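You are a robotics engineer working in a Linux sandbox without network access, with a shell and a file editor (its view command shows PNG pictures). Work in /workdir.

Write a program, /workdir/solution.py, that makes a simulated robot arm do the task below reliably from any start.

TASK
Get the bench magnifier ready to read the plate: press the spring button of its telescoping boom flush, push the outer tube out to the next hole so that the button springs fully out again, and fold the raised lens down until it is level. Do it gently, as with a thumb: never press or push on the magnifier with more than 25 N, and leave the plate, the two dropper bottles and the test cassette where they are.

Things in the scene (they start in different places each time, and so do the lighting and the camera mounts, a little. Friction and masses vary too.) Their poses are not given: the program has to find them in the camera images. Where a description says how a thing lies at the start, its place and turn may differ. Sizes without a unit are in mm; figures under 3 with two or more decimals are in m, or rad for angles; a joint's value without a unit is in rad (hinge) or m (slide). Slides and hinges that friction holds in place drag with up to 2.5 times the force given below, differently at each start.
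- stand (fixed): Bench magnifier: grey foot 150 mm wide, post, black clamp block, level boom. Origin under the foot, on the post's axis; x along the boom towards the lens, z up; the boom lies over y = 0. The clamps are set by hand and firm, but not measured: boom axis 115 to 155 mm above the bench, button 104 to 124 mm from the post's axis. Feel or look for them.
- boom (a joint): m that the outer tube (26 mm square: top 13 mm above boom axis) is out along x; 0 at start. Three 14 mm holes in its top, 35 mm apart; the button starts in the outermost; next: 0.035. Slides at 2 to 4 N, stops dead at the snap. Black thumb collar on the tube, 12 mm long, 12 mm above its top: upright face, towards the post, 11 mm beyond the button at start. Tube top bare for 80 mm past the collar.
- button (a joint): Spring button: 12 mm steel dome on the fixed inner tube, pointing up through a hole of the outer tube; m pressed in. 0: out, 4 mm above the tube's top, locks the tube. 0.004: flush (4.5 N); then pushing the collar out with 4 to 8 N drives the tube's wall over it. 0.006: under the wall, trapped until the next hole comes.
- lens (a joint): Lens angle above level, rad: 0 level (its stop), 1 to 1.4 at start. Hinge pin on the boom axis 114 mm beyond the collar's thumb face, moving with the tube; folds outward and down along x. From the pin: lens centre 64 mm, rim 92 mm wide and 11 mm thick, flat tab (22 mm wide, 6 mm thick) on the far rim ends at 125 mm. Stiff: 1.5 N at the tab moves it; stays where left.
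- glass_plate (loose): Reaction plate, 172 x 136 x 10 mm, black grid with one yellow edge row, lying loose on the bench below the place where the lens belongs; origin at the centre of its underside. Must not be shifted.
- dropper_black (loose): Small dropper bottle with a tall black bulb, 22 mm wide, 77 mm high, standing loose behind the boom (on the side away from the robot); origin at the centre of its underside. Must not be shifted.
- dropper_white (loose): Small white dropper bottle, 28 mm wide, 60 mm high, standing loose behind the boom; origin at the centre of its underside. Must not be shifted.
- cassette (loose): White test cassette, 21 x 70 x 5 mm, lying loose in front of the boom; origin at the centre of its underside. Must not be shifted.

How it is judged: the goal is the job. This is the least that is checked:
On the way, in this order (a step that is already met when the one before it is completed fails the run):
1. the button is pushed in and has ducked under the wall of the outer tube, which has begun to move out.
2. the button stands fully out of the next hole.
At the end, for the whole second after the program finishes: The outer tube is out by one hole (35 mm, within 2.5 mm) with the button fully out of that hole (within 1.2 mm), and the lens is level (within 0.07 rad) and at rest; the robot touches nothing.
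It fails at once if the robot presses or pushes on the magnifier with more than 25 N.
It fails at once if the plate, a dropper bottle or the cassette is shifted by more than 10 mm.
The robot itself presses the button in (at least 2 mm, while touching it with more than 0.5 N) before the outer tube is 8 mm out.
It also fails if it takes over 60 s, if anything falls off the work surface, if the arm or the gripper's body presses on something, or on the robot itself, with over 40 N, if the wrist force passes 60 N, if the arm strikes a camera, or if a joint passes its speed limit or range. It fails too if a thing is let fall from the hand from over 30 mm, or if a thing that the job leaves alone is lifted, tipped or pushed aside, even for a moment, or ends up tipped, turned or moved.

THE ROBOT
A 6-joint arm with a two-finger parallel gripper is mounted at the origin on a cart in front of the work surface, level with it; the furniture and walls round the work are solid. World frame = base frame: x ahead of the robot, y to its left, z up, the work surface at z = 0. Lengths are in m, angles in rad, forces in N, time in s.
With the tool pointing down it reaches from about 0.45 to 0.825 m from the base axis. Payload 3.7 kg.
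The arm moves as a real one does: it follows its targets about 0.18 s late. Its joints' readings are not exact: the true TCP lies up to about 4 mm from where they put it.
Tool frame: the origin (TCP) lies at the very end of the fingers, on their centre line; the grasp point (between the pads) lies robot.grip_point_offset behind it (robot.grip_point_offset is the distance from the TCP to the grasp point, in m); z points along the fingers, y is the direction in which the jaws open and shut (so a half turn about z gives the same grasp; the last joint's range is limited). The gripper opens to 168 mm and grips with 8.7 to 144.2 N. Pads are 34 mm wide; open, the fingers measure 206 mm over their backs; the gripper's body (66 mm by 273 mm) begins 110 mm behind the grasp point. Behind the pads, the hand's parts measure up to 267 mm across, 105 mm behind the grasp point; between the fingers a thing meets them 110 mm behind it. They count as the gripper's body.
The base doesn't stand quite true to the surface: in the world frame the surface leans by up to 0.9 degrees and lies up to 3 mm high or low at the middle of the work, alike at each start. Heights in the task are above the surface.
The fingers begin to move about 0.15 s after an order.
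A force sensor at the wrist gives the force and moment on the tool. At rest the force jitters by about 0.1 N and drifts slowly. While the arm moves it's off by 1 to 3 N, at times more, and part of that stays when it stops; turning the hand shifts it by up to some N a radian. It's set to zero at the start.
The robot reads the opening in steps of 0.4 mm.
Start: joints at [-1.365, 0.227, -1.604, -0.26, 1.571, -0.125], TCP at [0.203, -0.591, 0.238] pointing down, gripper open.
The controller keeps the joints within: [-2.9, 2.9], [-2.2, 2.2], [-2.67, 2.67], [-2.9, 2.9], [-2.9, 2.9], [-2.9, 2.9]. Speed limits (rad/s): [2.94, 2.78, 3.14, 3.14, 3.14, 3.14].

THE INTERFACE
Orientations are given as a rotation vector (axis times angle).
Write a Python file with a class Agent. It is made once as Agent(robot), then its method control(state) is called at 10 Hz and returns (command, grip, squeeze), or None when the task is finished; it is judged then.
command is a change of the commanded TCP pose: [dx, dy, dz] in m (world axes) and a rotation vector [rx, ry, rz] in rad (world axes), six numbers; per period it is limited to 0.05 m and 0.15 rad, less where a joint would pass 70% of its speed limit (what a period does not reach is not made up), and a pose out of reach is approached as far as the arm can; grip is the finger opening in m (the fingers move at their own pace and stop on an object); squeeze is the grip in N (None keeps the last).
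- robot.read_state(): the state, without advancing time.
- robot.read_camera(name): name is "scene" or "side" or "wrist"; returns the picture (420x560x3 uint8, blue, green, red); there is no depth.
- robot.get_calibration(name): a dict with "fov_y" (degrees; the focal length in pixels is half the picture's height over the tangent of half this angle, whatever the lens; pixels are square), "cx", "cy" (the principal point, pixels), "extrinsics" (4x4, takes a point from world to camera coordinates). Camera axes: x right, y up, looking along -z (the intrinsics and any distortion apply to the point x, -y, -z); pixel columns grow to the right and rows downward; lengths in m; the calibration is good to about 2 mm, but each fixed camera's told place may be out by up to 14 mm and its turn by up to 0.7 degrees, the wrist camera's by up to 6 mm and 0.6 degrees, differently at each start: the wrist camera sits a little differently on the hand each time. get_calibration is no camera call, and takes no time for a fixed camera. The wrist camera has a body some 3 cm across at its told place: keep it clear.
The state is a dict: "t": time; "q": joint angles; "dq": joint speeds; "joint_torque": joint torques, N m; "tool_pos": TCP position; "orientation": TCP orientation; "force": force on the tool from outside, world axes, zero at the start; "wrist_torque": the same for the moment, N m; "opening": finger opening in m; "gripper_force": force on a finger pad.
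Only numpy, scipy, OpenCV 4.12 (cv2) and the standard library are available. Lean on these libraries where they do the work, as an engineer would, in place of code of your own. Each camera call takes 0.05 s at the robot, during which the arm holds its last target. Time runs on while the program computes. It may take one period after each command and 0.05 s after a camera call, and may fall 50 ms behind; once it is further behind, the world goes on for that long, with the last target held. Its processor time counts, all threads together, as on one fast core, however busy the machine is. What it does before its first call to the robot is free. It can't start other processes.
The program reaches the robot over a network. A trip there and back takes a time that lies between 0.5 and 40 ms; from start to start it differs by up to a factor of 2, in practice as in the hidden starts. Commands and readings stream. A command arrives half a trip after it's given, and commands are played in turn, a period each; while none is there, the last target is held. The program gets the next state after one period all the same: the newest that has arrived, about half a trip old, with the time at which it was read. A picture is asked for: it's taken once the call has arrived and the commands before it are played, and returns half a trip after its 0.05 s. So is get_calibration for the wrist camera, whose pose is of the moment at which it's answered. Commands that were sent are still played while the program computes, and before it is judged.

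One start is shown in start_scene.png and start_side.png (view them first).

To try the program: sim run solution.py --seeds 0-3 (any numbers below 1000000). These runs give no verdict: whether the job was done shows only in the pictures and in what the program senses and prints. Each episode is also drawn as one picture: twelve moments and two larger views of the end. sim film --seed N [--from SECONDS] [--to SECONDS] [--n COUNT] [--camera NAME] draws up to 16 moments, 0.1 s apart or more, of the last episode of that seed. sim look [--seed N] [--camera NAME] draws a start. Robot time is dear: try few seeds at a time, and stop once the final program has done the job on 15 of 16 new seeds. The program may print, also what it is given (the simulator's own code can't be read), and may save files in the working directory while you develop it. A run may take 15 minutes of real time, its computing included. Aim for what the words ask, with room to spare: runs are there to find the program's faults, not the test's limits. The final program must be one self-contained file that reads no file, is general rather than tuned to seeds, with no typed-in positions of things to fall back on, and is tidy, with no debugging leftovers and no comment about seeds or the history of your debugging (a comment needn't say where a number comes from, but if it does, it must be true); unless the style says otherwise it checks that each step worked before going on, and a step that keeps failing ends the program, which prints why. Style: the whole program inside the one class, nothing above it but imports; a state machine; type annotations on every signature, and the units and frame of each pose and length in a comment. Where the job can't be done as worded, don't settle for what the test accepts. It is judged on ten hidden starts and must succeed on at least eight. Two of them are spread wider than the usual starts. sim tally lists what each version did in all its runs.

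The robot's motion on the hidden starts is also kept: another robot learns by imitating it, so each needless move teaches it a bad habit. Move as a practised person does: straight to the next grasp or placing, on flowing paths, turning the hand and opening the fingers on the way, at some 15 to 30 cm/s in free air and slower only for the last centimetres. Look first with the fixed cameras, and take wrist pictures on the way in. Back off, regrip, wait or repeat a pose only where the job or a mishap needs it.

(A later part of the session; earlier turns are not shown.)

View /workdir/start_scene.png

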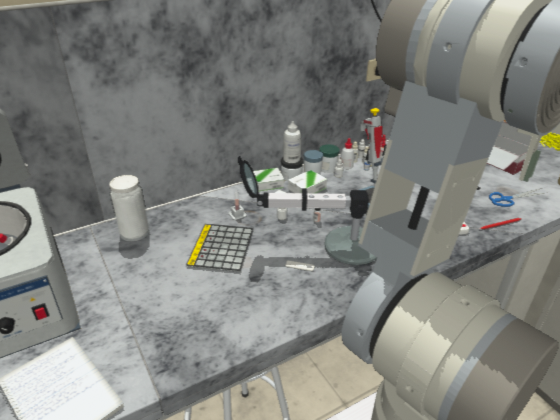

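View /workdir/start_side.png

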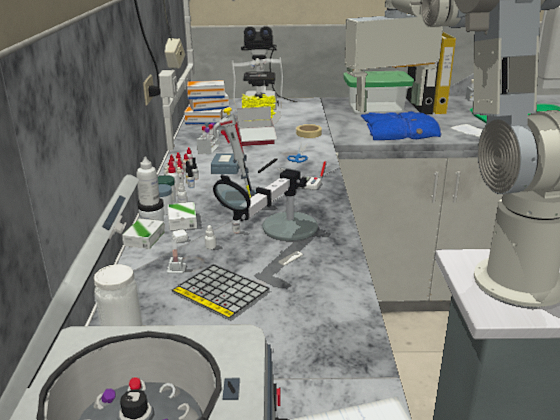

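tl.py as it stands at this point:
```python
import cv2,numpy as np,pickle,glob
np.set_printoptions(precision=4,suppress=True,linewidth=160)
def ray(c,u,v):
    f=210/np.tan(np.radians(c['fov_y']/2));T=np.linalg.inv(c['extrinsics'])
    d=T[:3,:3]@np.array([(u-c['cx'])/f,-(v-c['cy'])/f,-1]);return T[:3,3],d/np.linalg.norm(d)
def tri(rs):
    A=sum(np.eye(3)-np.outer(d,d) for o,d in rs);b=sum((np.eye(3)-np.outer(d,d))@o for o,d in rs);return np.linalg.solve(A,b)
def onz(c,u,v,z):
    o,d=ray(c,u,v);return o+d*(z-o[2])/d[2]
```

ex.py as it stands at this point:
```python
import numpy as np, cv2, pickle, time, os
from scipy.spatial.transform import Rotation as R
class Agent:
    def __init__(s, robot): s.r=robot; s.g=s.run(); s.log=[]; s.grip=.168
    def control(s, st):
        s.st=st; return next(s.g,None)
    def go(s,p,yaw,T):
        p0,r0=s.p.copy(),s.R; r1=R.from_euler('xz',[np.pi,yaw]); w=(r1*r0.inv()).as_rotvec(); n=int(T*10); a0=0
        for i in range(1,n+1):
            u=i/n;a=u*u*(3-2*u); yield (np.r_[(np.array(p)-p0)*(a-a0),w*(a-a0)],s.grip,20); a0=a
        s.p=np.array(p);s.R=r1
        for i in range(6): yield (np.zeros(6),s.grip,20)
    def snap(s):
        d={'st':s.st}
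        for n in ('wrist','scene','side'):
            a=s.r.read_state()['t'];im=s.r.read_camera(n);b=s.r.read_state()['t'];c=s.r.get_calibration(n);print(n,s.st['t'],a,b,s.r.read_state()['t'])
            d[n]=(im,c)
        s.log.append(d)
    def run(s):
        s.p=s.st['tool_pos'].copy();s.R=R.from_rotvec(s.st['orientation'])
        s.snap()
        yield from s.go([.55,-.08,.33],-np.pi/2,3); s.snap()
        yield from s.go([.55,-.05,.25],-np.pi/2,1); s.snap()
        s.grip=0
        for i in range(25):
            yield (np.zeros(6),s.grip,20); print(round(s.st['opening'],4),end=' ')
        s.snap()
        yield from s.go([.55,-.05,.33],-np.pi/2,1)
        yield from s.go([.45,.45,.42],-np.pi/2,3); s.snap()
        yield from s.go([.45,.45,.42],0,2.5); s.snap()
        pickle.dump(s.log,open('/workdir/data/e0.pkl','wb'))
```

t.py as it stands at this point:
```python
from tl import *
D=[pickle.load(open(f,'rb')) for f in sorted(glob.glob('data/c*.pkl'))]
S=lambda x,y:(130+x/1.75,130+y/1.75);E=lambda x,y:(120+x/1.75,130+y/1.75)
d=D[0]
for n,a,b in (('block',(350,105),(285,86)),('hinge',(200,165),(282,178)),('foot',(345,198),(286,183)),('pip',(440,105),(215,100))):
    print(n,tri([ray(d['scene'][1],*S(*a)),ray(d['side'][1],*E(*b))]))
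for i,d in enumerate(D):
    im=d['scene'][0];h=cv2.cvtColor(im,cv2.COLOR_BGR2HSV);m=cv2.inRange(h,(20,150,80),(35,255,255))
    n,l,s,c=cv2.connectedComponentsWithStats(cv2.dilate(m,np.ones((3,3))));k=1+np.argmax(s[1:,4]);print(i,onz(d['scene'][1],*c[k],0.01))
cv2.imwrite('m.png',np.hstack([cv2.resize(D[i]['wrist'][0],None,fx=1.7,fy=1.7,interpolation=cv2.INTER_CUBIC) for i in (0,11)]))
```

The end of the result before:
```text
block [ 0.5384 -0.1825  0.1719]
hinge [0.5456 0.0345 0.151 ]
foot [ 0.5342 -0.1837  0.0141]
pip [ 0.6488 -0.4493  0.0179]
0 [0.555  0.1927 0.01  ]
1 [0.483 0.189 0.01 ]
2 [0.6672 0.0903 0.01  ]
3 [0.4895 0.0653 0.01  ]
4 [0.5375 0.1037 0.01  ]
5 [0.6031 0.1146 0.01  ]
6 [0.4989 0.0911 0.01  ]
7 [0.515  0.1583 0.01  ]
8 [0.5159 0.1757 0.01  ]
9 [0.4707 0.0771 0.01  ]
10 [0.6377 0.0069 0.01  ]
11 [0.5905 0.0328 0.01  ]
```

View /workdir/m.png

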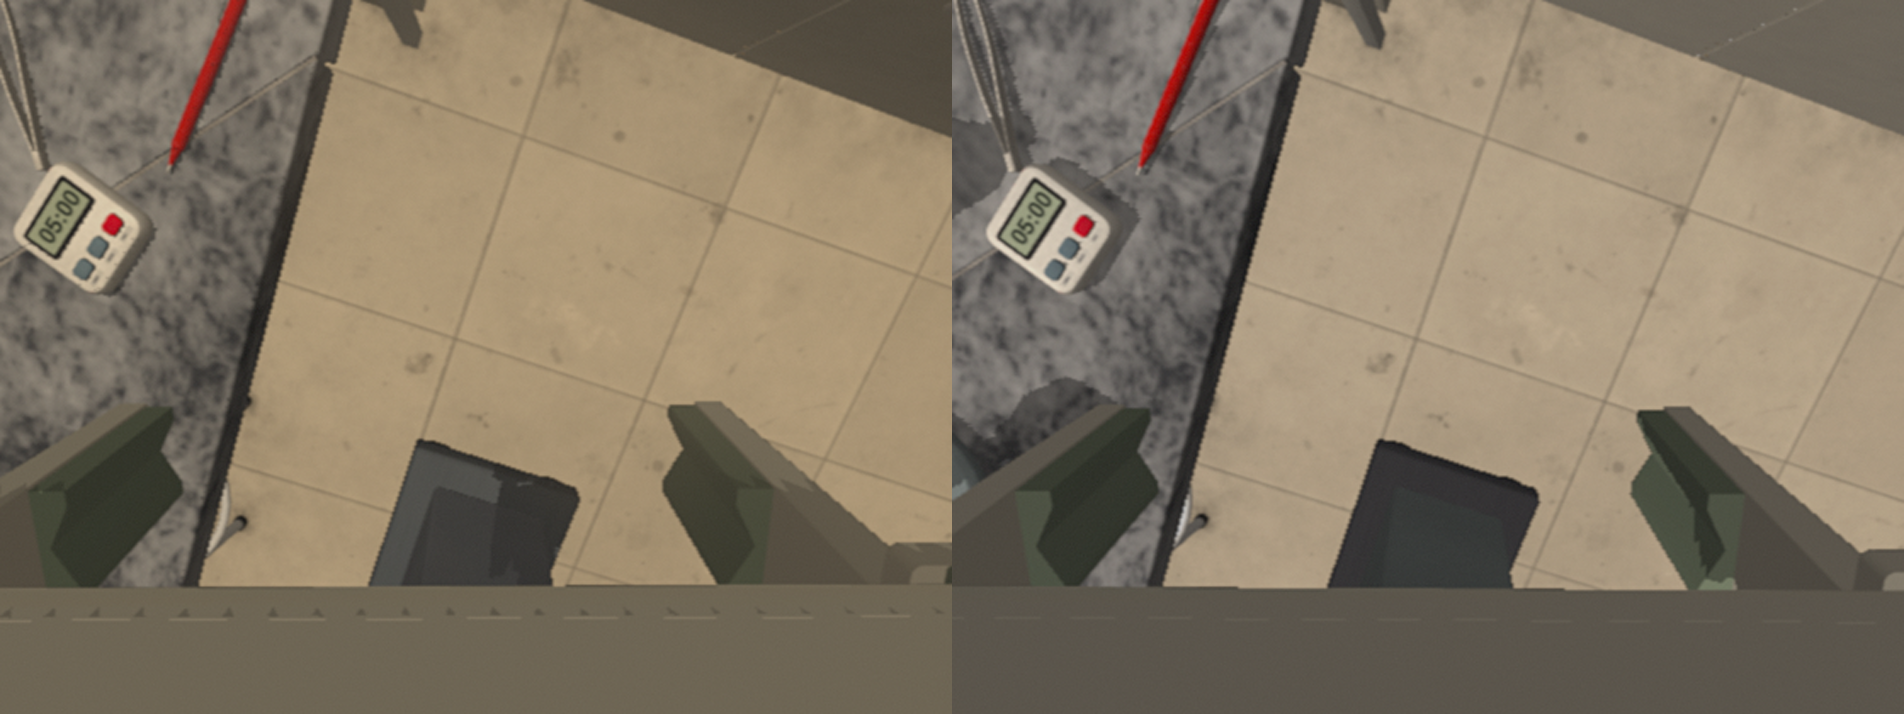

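```bash
cd /workdir; sed -i 's/\[.45,.45,.42\],-np.pi\/2,3/[.5,.35,.36],-np.pi\/2,3/; s/\[.45,.45,.42\],0,2.5/[.5,.35,.36],0,2.5/; s/\[.55,-.05,.25\]/[.55,-.09,.23]/; s/\[.55,-.05,.33\]/[.55,-.09,.36]/' ex.py; sim run ex.py --seeds 1; cat > t.py <<'E'
from tl import *
L=pickle.load(open('data/e0.pkl','rb'))
up=lambda i:cv2.resize(i,None,fx=1.7,fy=1.7,interpolation=cv2.INTER_CUBIC)
cv2.imwrite('m.png',np.vstack([np.hstack([up(L[i]['wrist'][0]) for i in j]) for j in ((1,2),(3,4))]))
cv2.imwrite('m2.png',np.vstack([np.hstack([up(L[i][n][0]) for n in ('scene','side')]) for i in (4,5)]))
E
python3 t.py
```

View /workdir/m.png

View /workdir/m2.png

```text
seed 1: ran (18.6 s)
  peaks (forces smoothed over 0.04 s; joint_speed as a share of its limit): {'wrist_N': 1.66, 'joint_speed': 0.3}
  printed:
    wrist 0.0 0.0 0.0583 0.075
    scene 0.0 0.075 0.1417 0.1417
    side 0.0 0.1417 0.2083 0.2083
    wrist 3.8083 3.8083 3.875 3.8917
    scene 3.8083 3.8917 3.9583 3.9583
    side 3.8083 3.9583 4.025 4.025
    wrist 5.625 5.625 5.6917 5.7083
    scene 5.625 5.7083 5.775 5.775
    side 5.625 5.775 5.8417 5.8417
    0.1679 0.1661 0.1537 0.1384 0.1227 0.1073 0.0916 0.0759 0.0602 0.0449 0.0292 0.0135 0.0022 0.0004 0.0004 0.0004 0.0004 0.0004 0.0004 0.0004 0.0004 0.0004 0.0004 0.0004 0.0004 wrist 8.3417 8.3417 8.4083 8.425
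    scene 8.3417 8.425 8.4917 8.4917
    side 8.3417 8.4917 8.5583 8.5583
    wrist 13.7583 13.7583 13.825 13.8417
    scene 13.7583 13.8417 13.9083 13.9083
    side 13.7583 13.9083 13.975 13.975
    wrist 17.075 17.075 17.1417 17.1583
    scene 17.075 17.1583 17.225 17.225
    side 17.075 17.225 17.2917 17.2917
seed 1 drawn, picture: /workdir/pics/film_13_1.png
1 run
```

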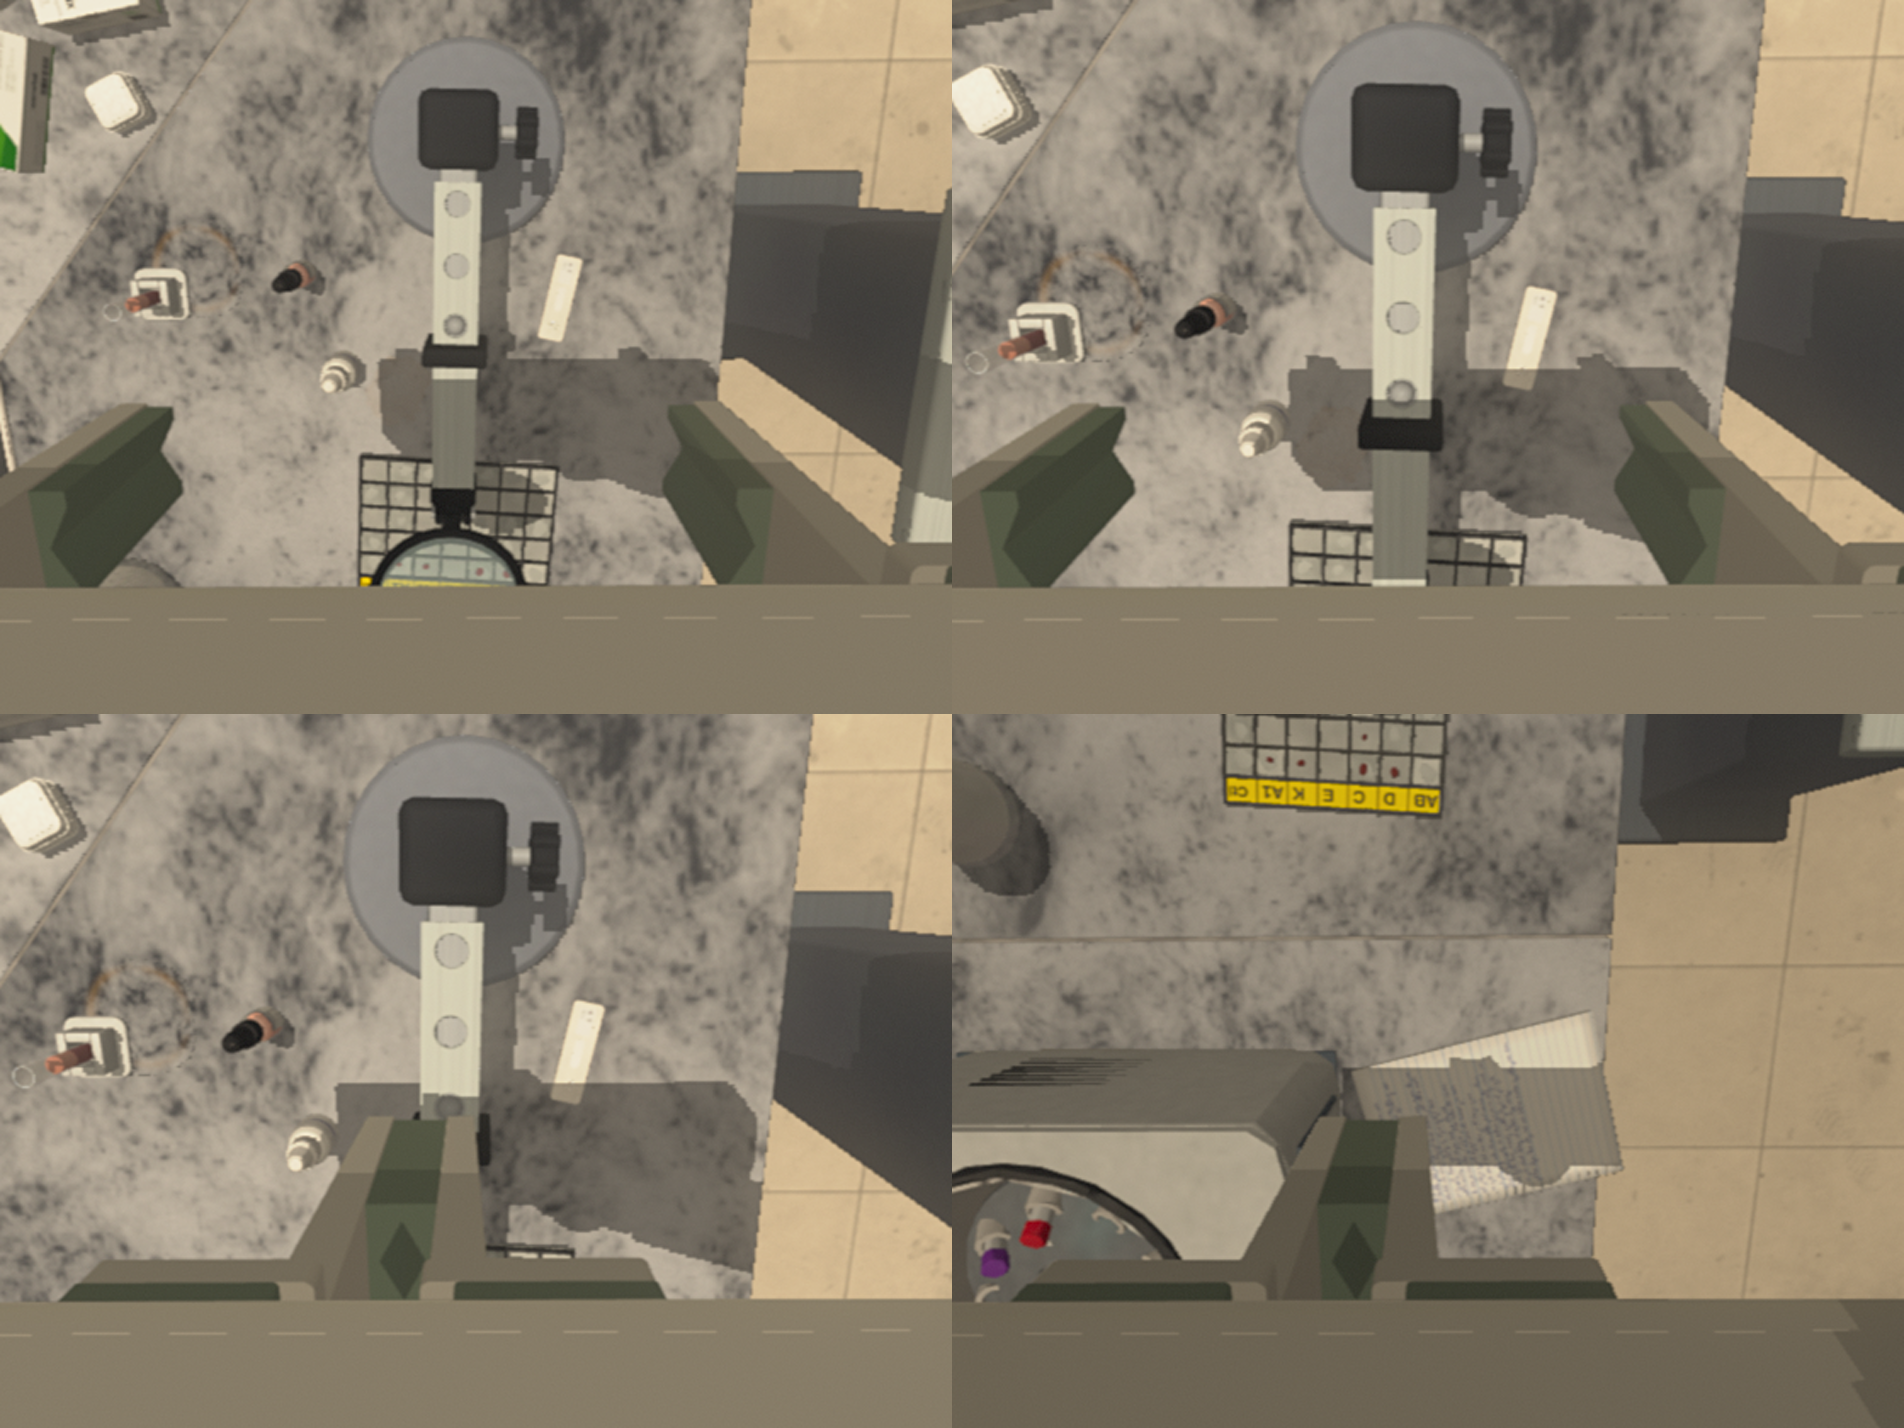

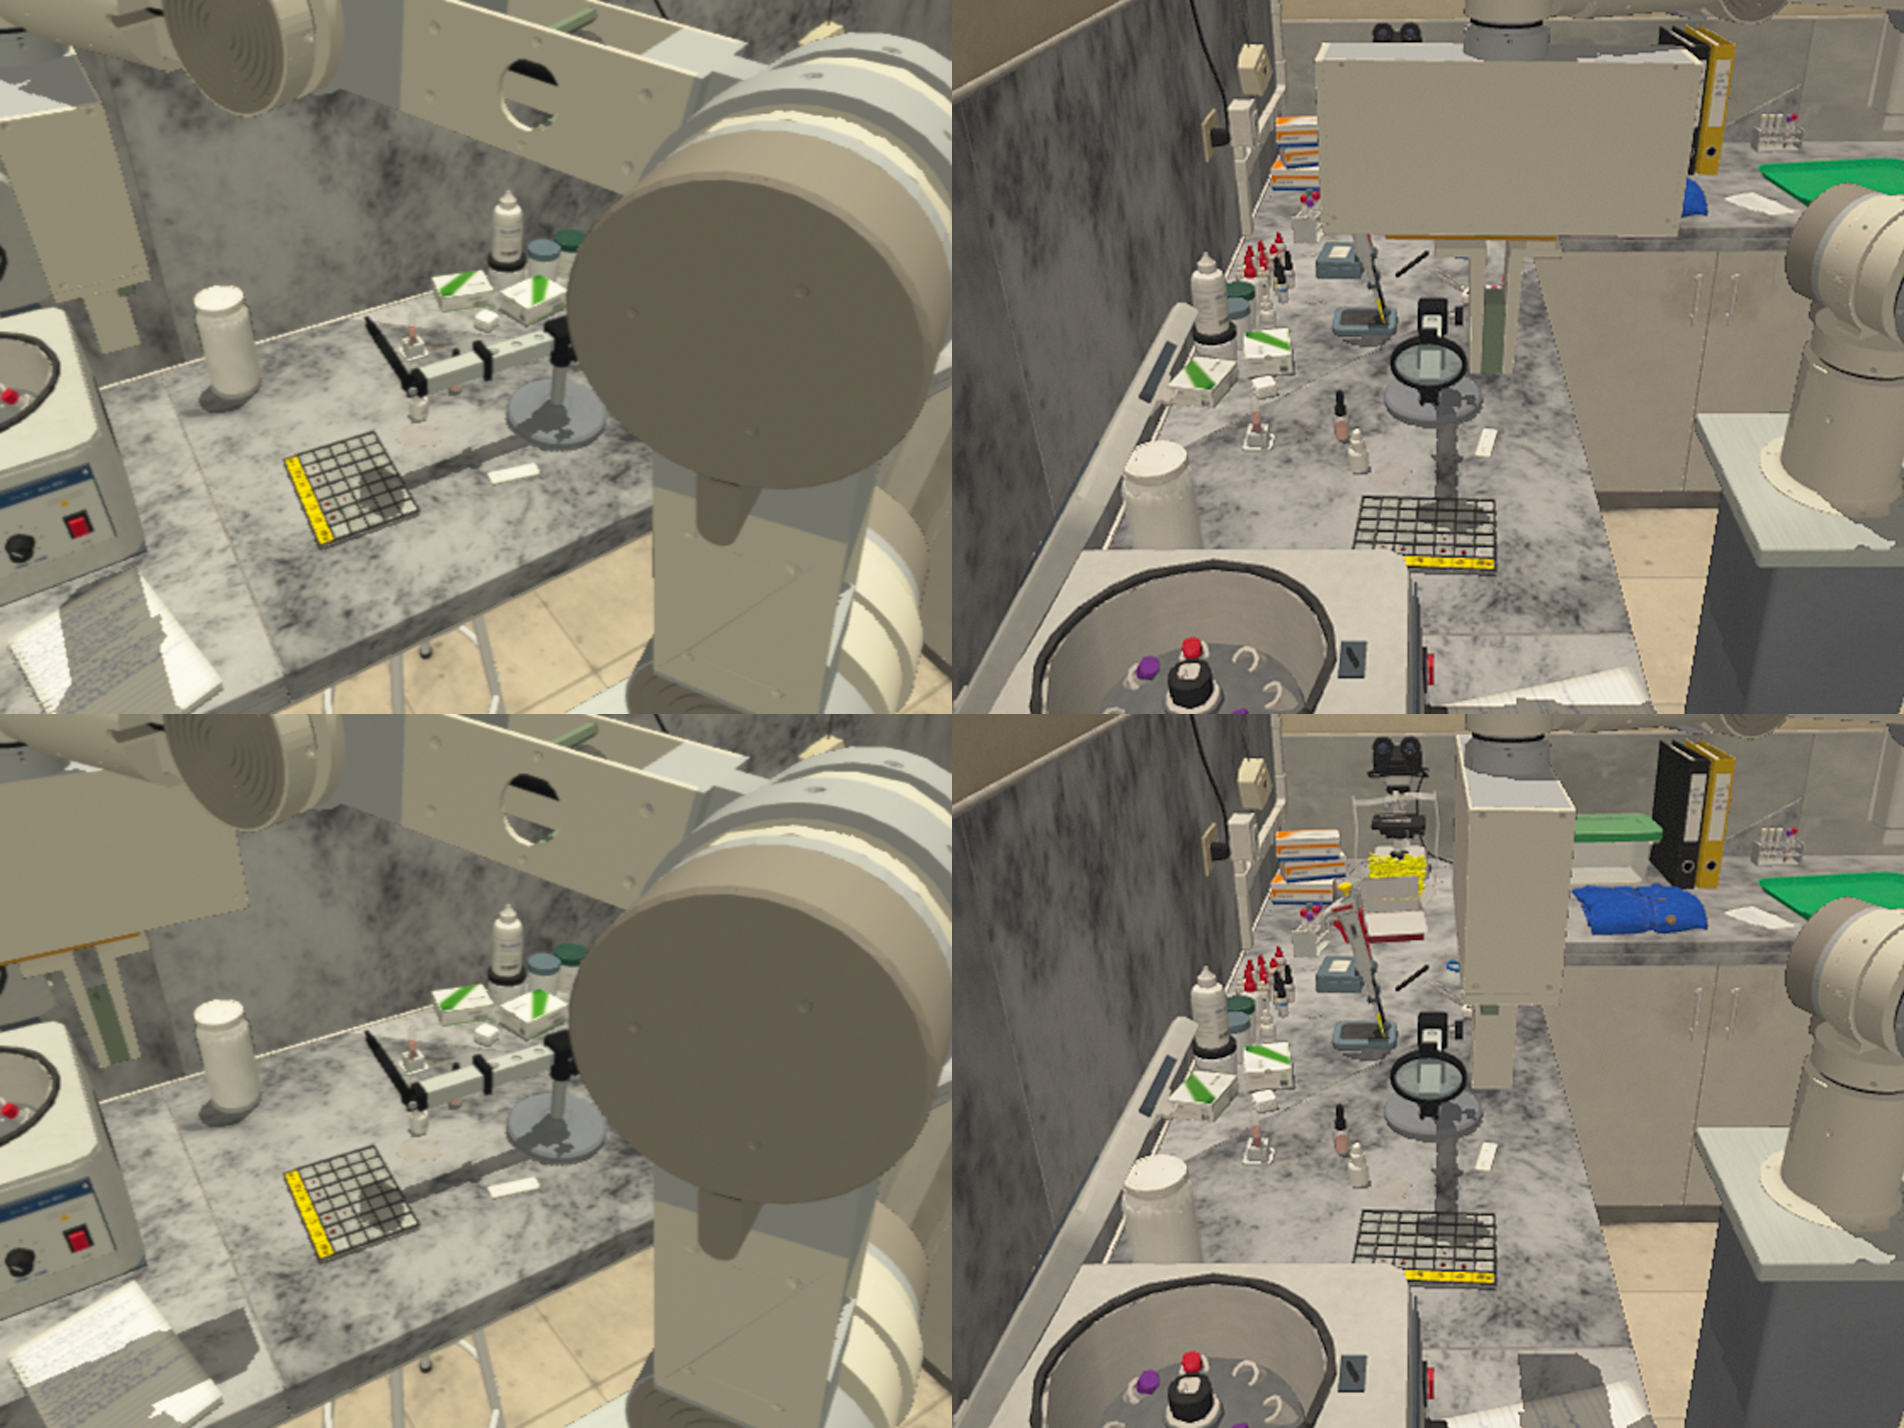

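```bash
cd /workdir; cat > t.py <<'E'
from tl import *
from scipy.spatial.transform import Rotation as R
L=pickle.load(open('data/e0.pkl','rb'))
def ortho(im,c,o,ex,ey,xs,ys):
    f=210/np.tan(np.radians(c['fov_y']/2));X,Y=np.meshgrid(xs,ys);P=o+X[...,None]*ex+Y[...,None]*ey
    q=P@c['extrinsics'][:3,:3].T+c['extrinsics'][:3,3]
    return cv2.remap(im,(c['cx']+f*q[...,0]/-q[...,2]).astype('f'),(c['cy']+f*q[...,1]/q[...,2]).astype('f'),cv2.INTER_CUBIC)
s=lambda x,y:((x+.5)/1.7-.5,(y+.5)/1.7-.5)
c1,c2=L[1]['wrist'][1],L[2]['wrist'][1]
for z in (.14,.145,.15,.155,.16):
    print(z,[np.linalg.norm(onz(c,*s(*a),z)-onz(c,*s(*b),z)) for c,a,b in ((c1,(457,203),(455,326)),(c2,(452,236.5),(449,394)))])
z=.157
o=onz(c2,*s(449,394),z);ex=o-onz(c2,*s(452,236.5),z);ex/=np.linalg.norm(ex);ey=np.cross([0,0,1],ex);print(o,ex)
xs=np.arange(-160,220)*1e-3;xs=np.arange(-160,220,.2)*1e-3;ys=np.arange(-50,50,.2)*1e-3
out=[]
for i in (1,2):
    m=ortho(*L[i]['wrist'],o,ex,ey,xs,ys);m=(255*(m/255)**.6).astype('uint8')
    for k in range(0,1900,50): cv2.line(m,(k,0),(k,15),(0,0,255));cv2.putText(m,str(k//5-160),(k,28),0,.4,(0,0,255))
    for k in range(0,500,50): cv2.line(m,(0,k),(15,k),(0,0,255))
    out.append(m)
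cv2.imwrite('m.png',np.vstack(out))
# fingers in tool plane z=0
D=[pickle.load(open(f,'rb')) for f in sorted(glob.glob('data/c*.pkl'))]
st=D[0]['st'];T=np.eye(4);T[:3,:3]=R.from_rotvec(st['orientation']).as_matrix();T[:3,3]=st['tool_pos']
ct=dict(D[0]['wrist'][1]);ct['extrinsics']=ct['extrinsics']@T
out=[]
for im in [D[0]['wrist'][0],D[11]['wrist'][0],L[1]['wrist'][0],L[4]['wrist'][0]]:
    m=ortho(im,ct,np.zeros(3),np.array([0,1.,0]),np.array([-1.,0,0]),np.arange(-160,160,1/6)*1e-3,np.arange(-25,45,1/6)*1e-3);m=(255*(m/255)**.6).astype('uint8')
    for k in range(0,1920,60): cv2.line(m,(k,0),(k,15),(0,0,255));cv2.putText(m,str(k//6-160),(k,28),0,.4,(0,0,255))
    for k in range(30,420,60): cv2.line(m,(0,k),(15,k),(0,0,255));cv2.putText(m,str(25-k//6),(20,k),0,.4,(0,0,255))
    out.append(m)
cv2.imwrite('m2.png',np.vstack(out))
E
python3 t.py
```

View /workdir/m.png

View /workdir/m2.png

```text
0.14 [np.float64(0.07411731304031006), np.float64(0.07475643161566682)]
0.145 [np.float64(0.07321417656480299), np.float64(0.07355279087153563)]
0.15 [np.float64(0.07231104008929594), np.float64(0.07234915012740446)]
0.155 [np.float64(0.07140790361378888), np.float64(0.07114550938327328)]
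0.16 [np.float64(0.07050476713828184), np.float64(0.06994186863914208)]
[ 0.5469 -0.082   0.157 ] [0.028  0.9996 0.    ]
```

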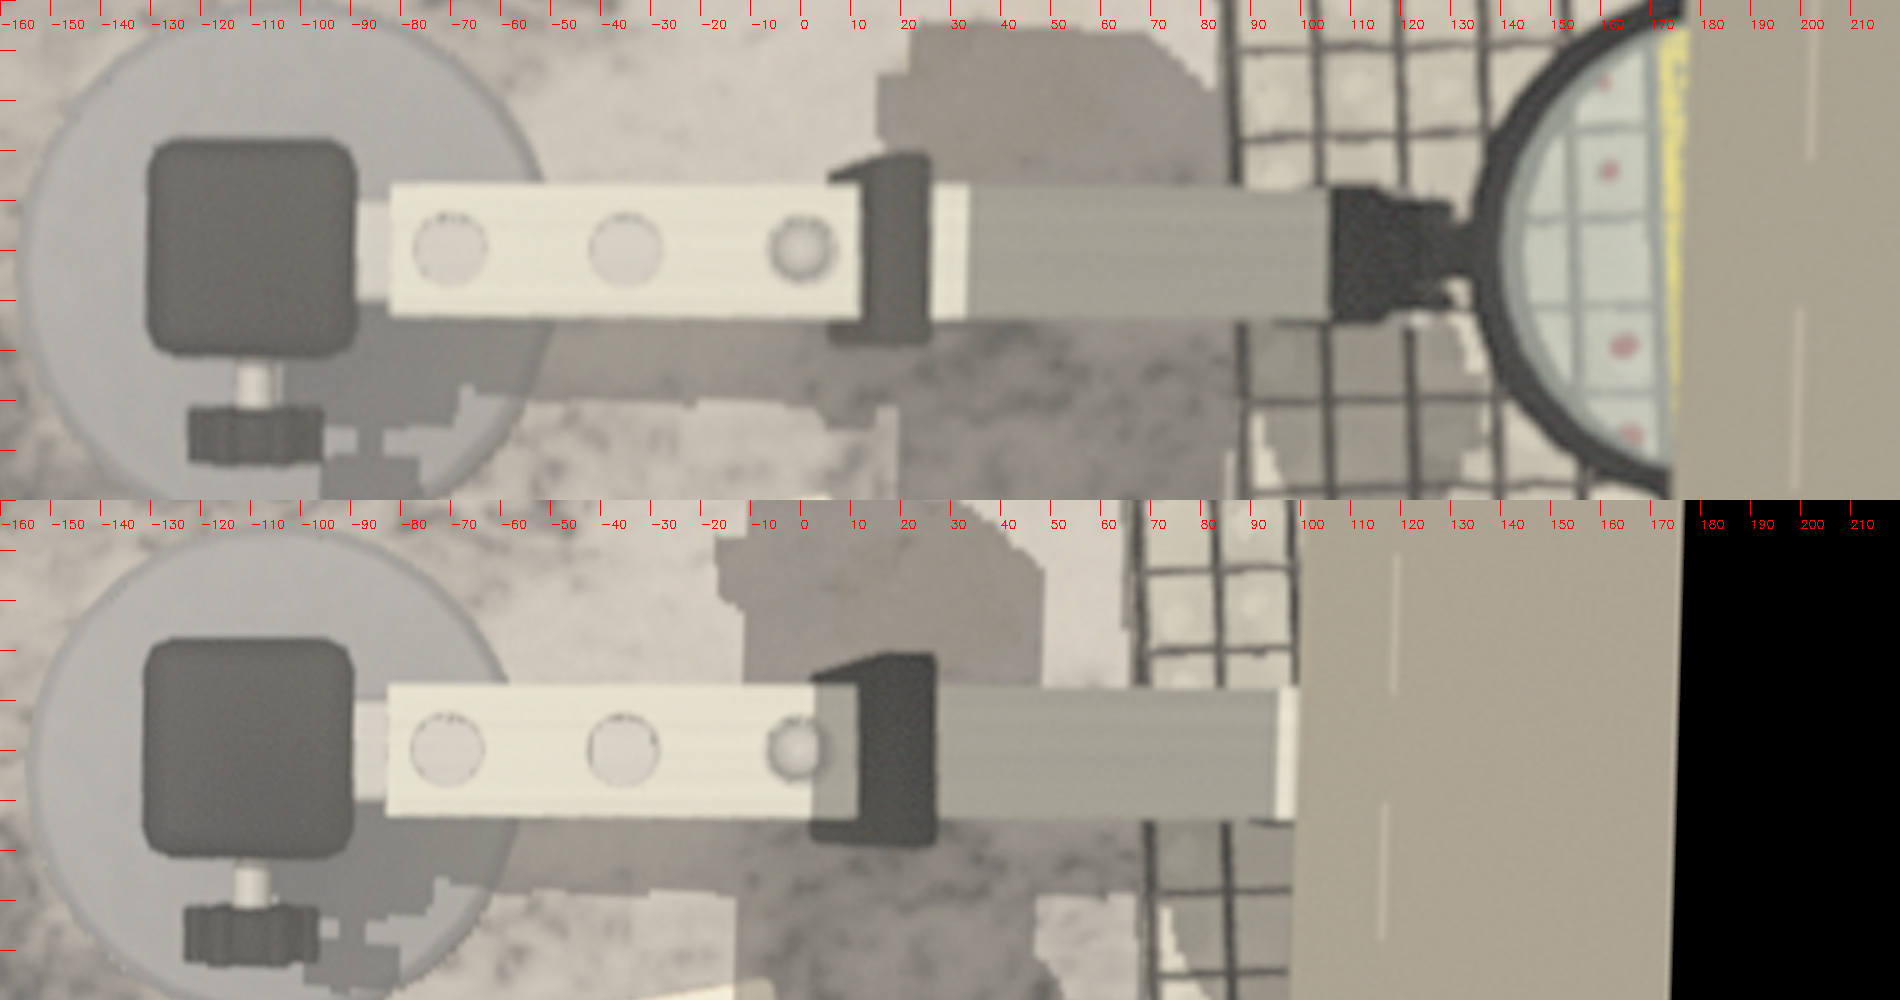

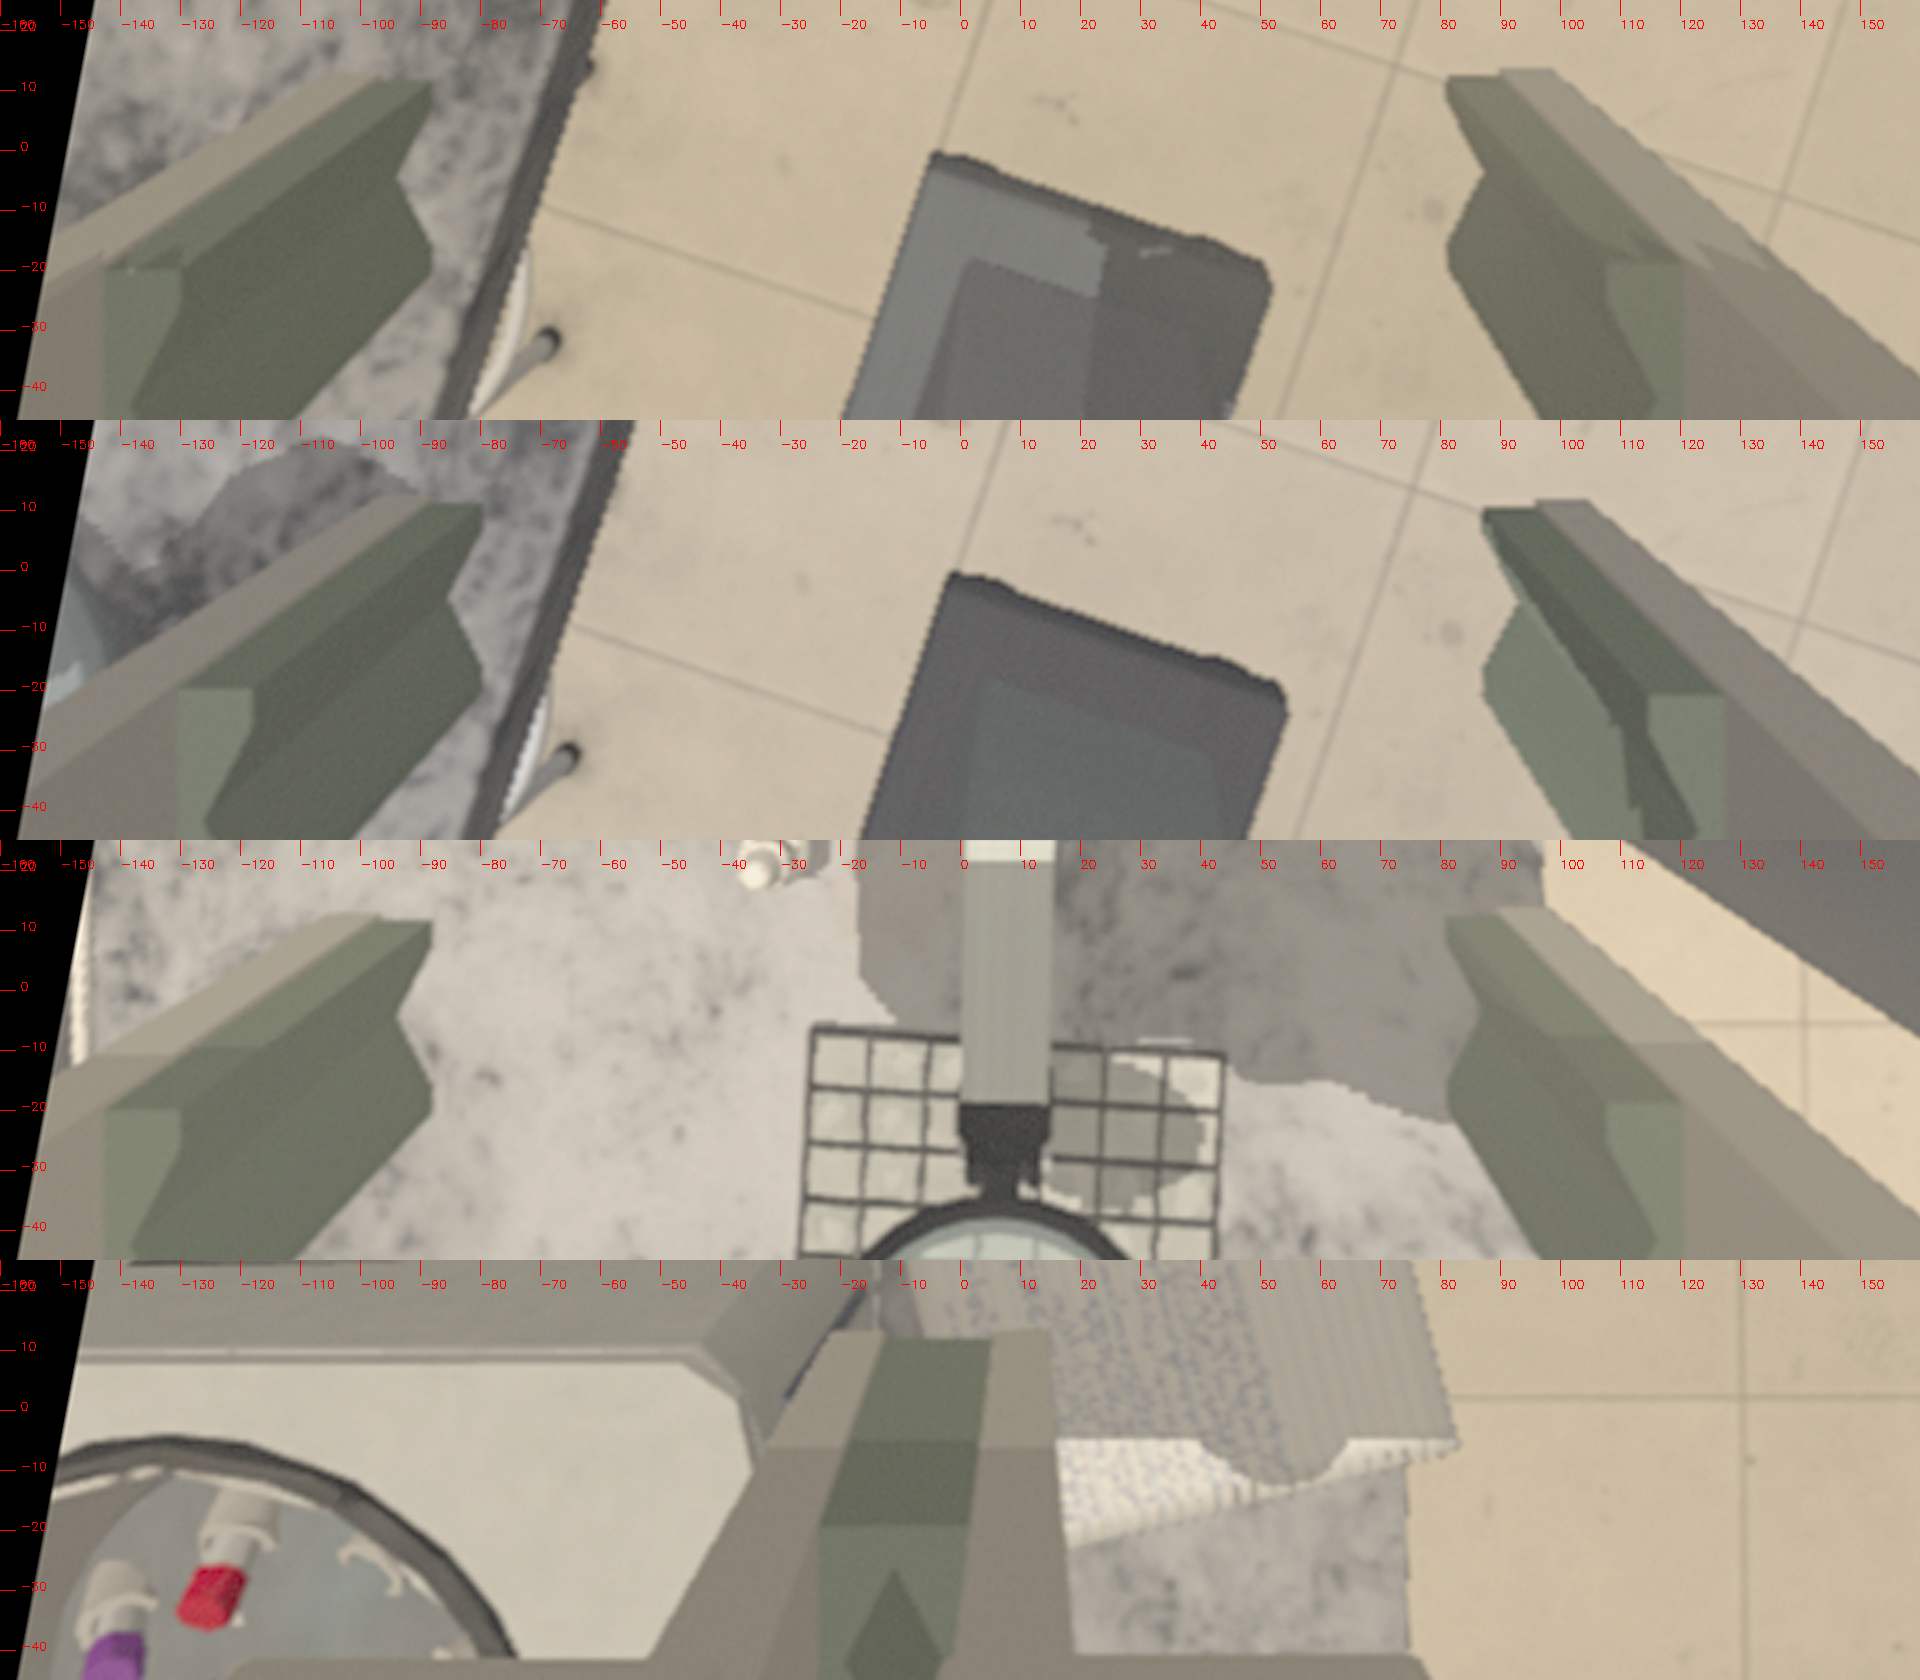

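```bash
cd /workdir; cat > t.py <<'E'
from tl import *
D=[pickle.load(open(f,'rb')) for f in sorted(glob.glob('data/c*.pkl'))]
out=[]
for d in D:
    im=np.log(d['wrist'][0][220:350].astype('f')+5);c=im[...,1]-im[...,2]
    out.append(np.hstack([d['wrist'][0][220:350],cv2.cvtColor(np.clip(128+c*600,0,255).astype('uint8'),8)]))
cv2.imwrite('m.png',np.vstack(out))
E
python3 t.py
```

View /workdir/m.png

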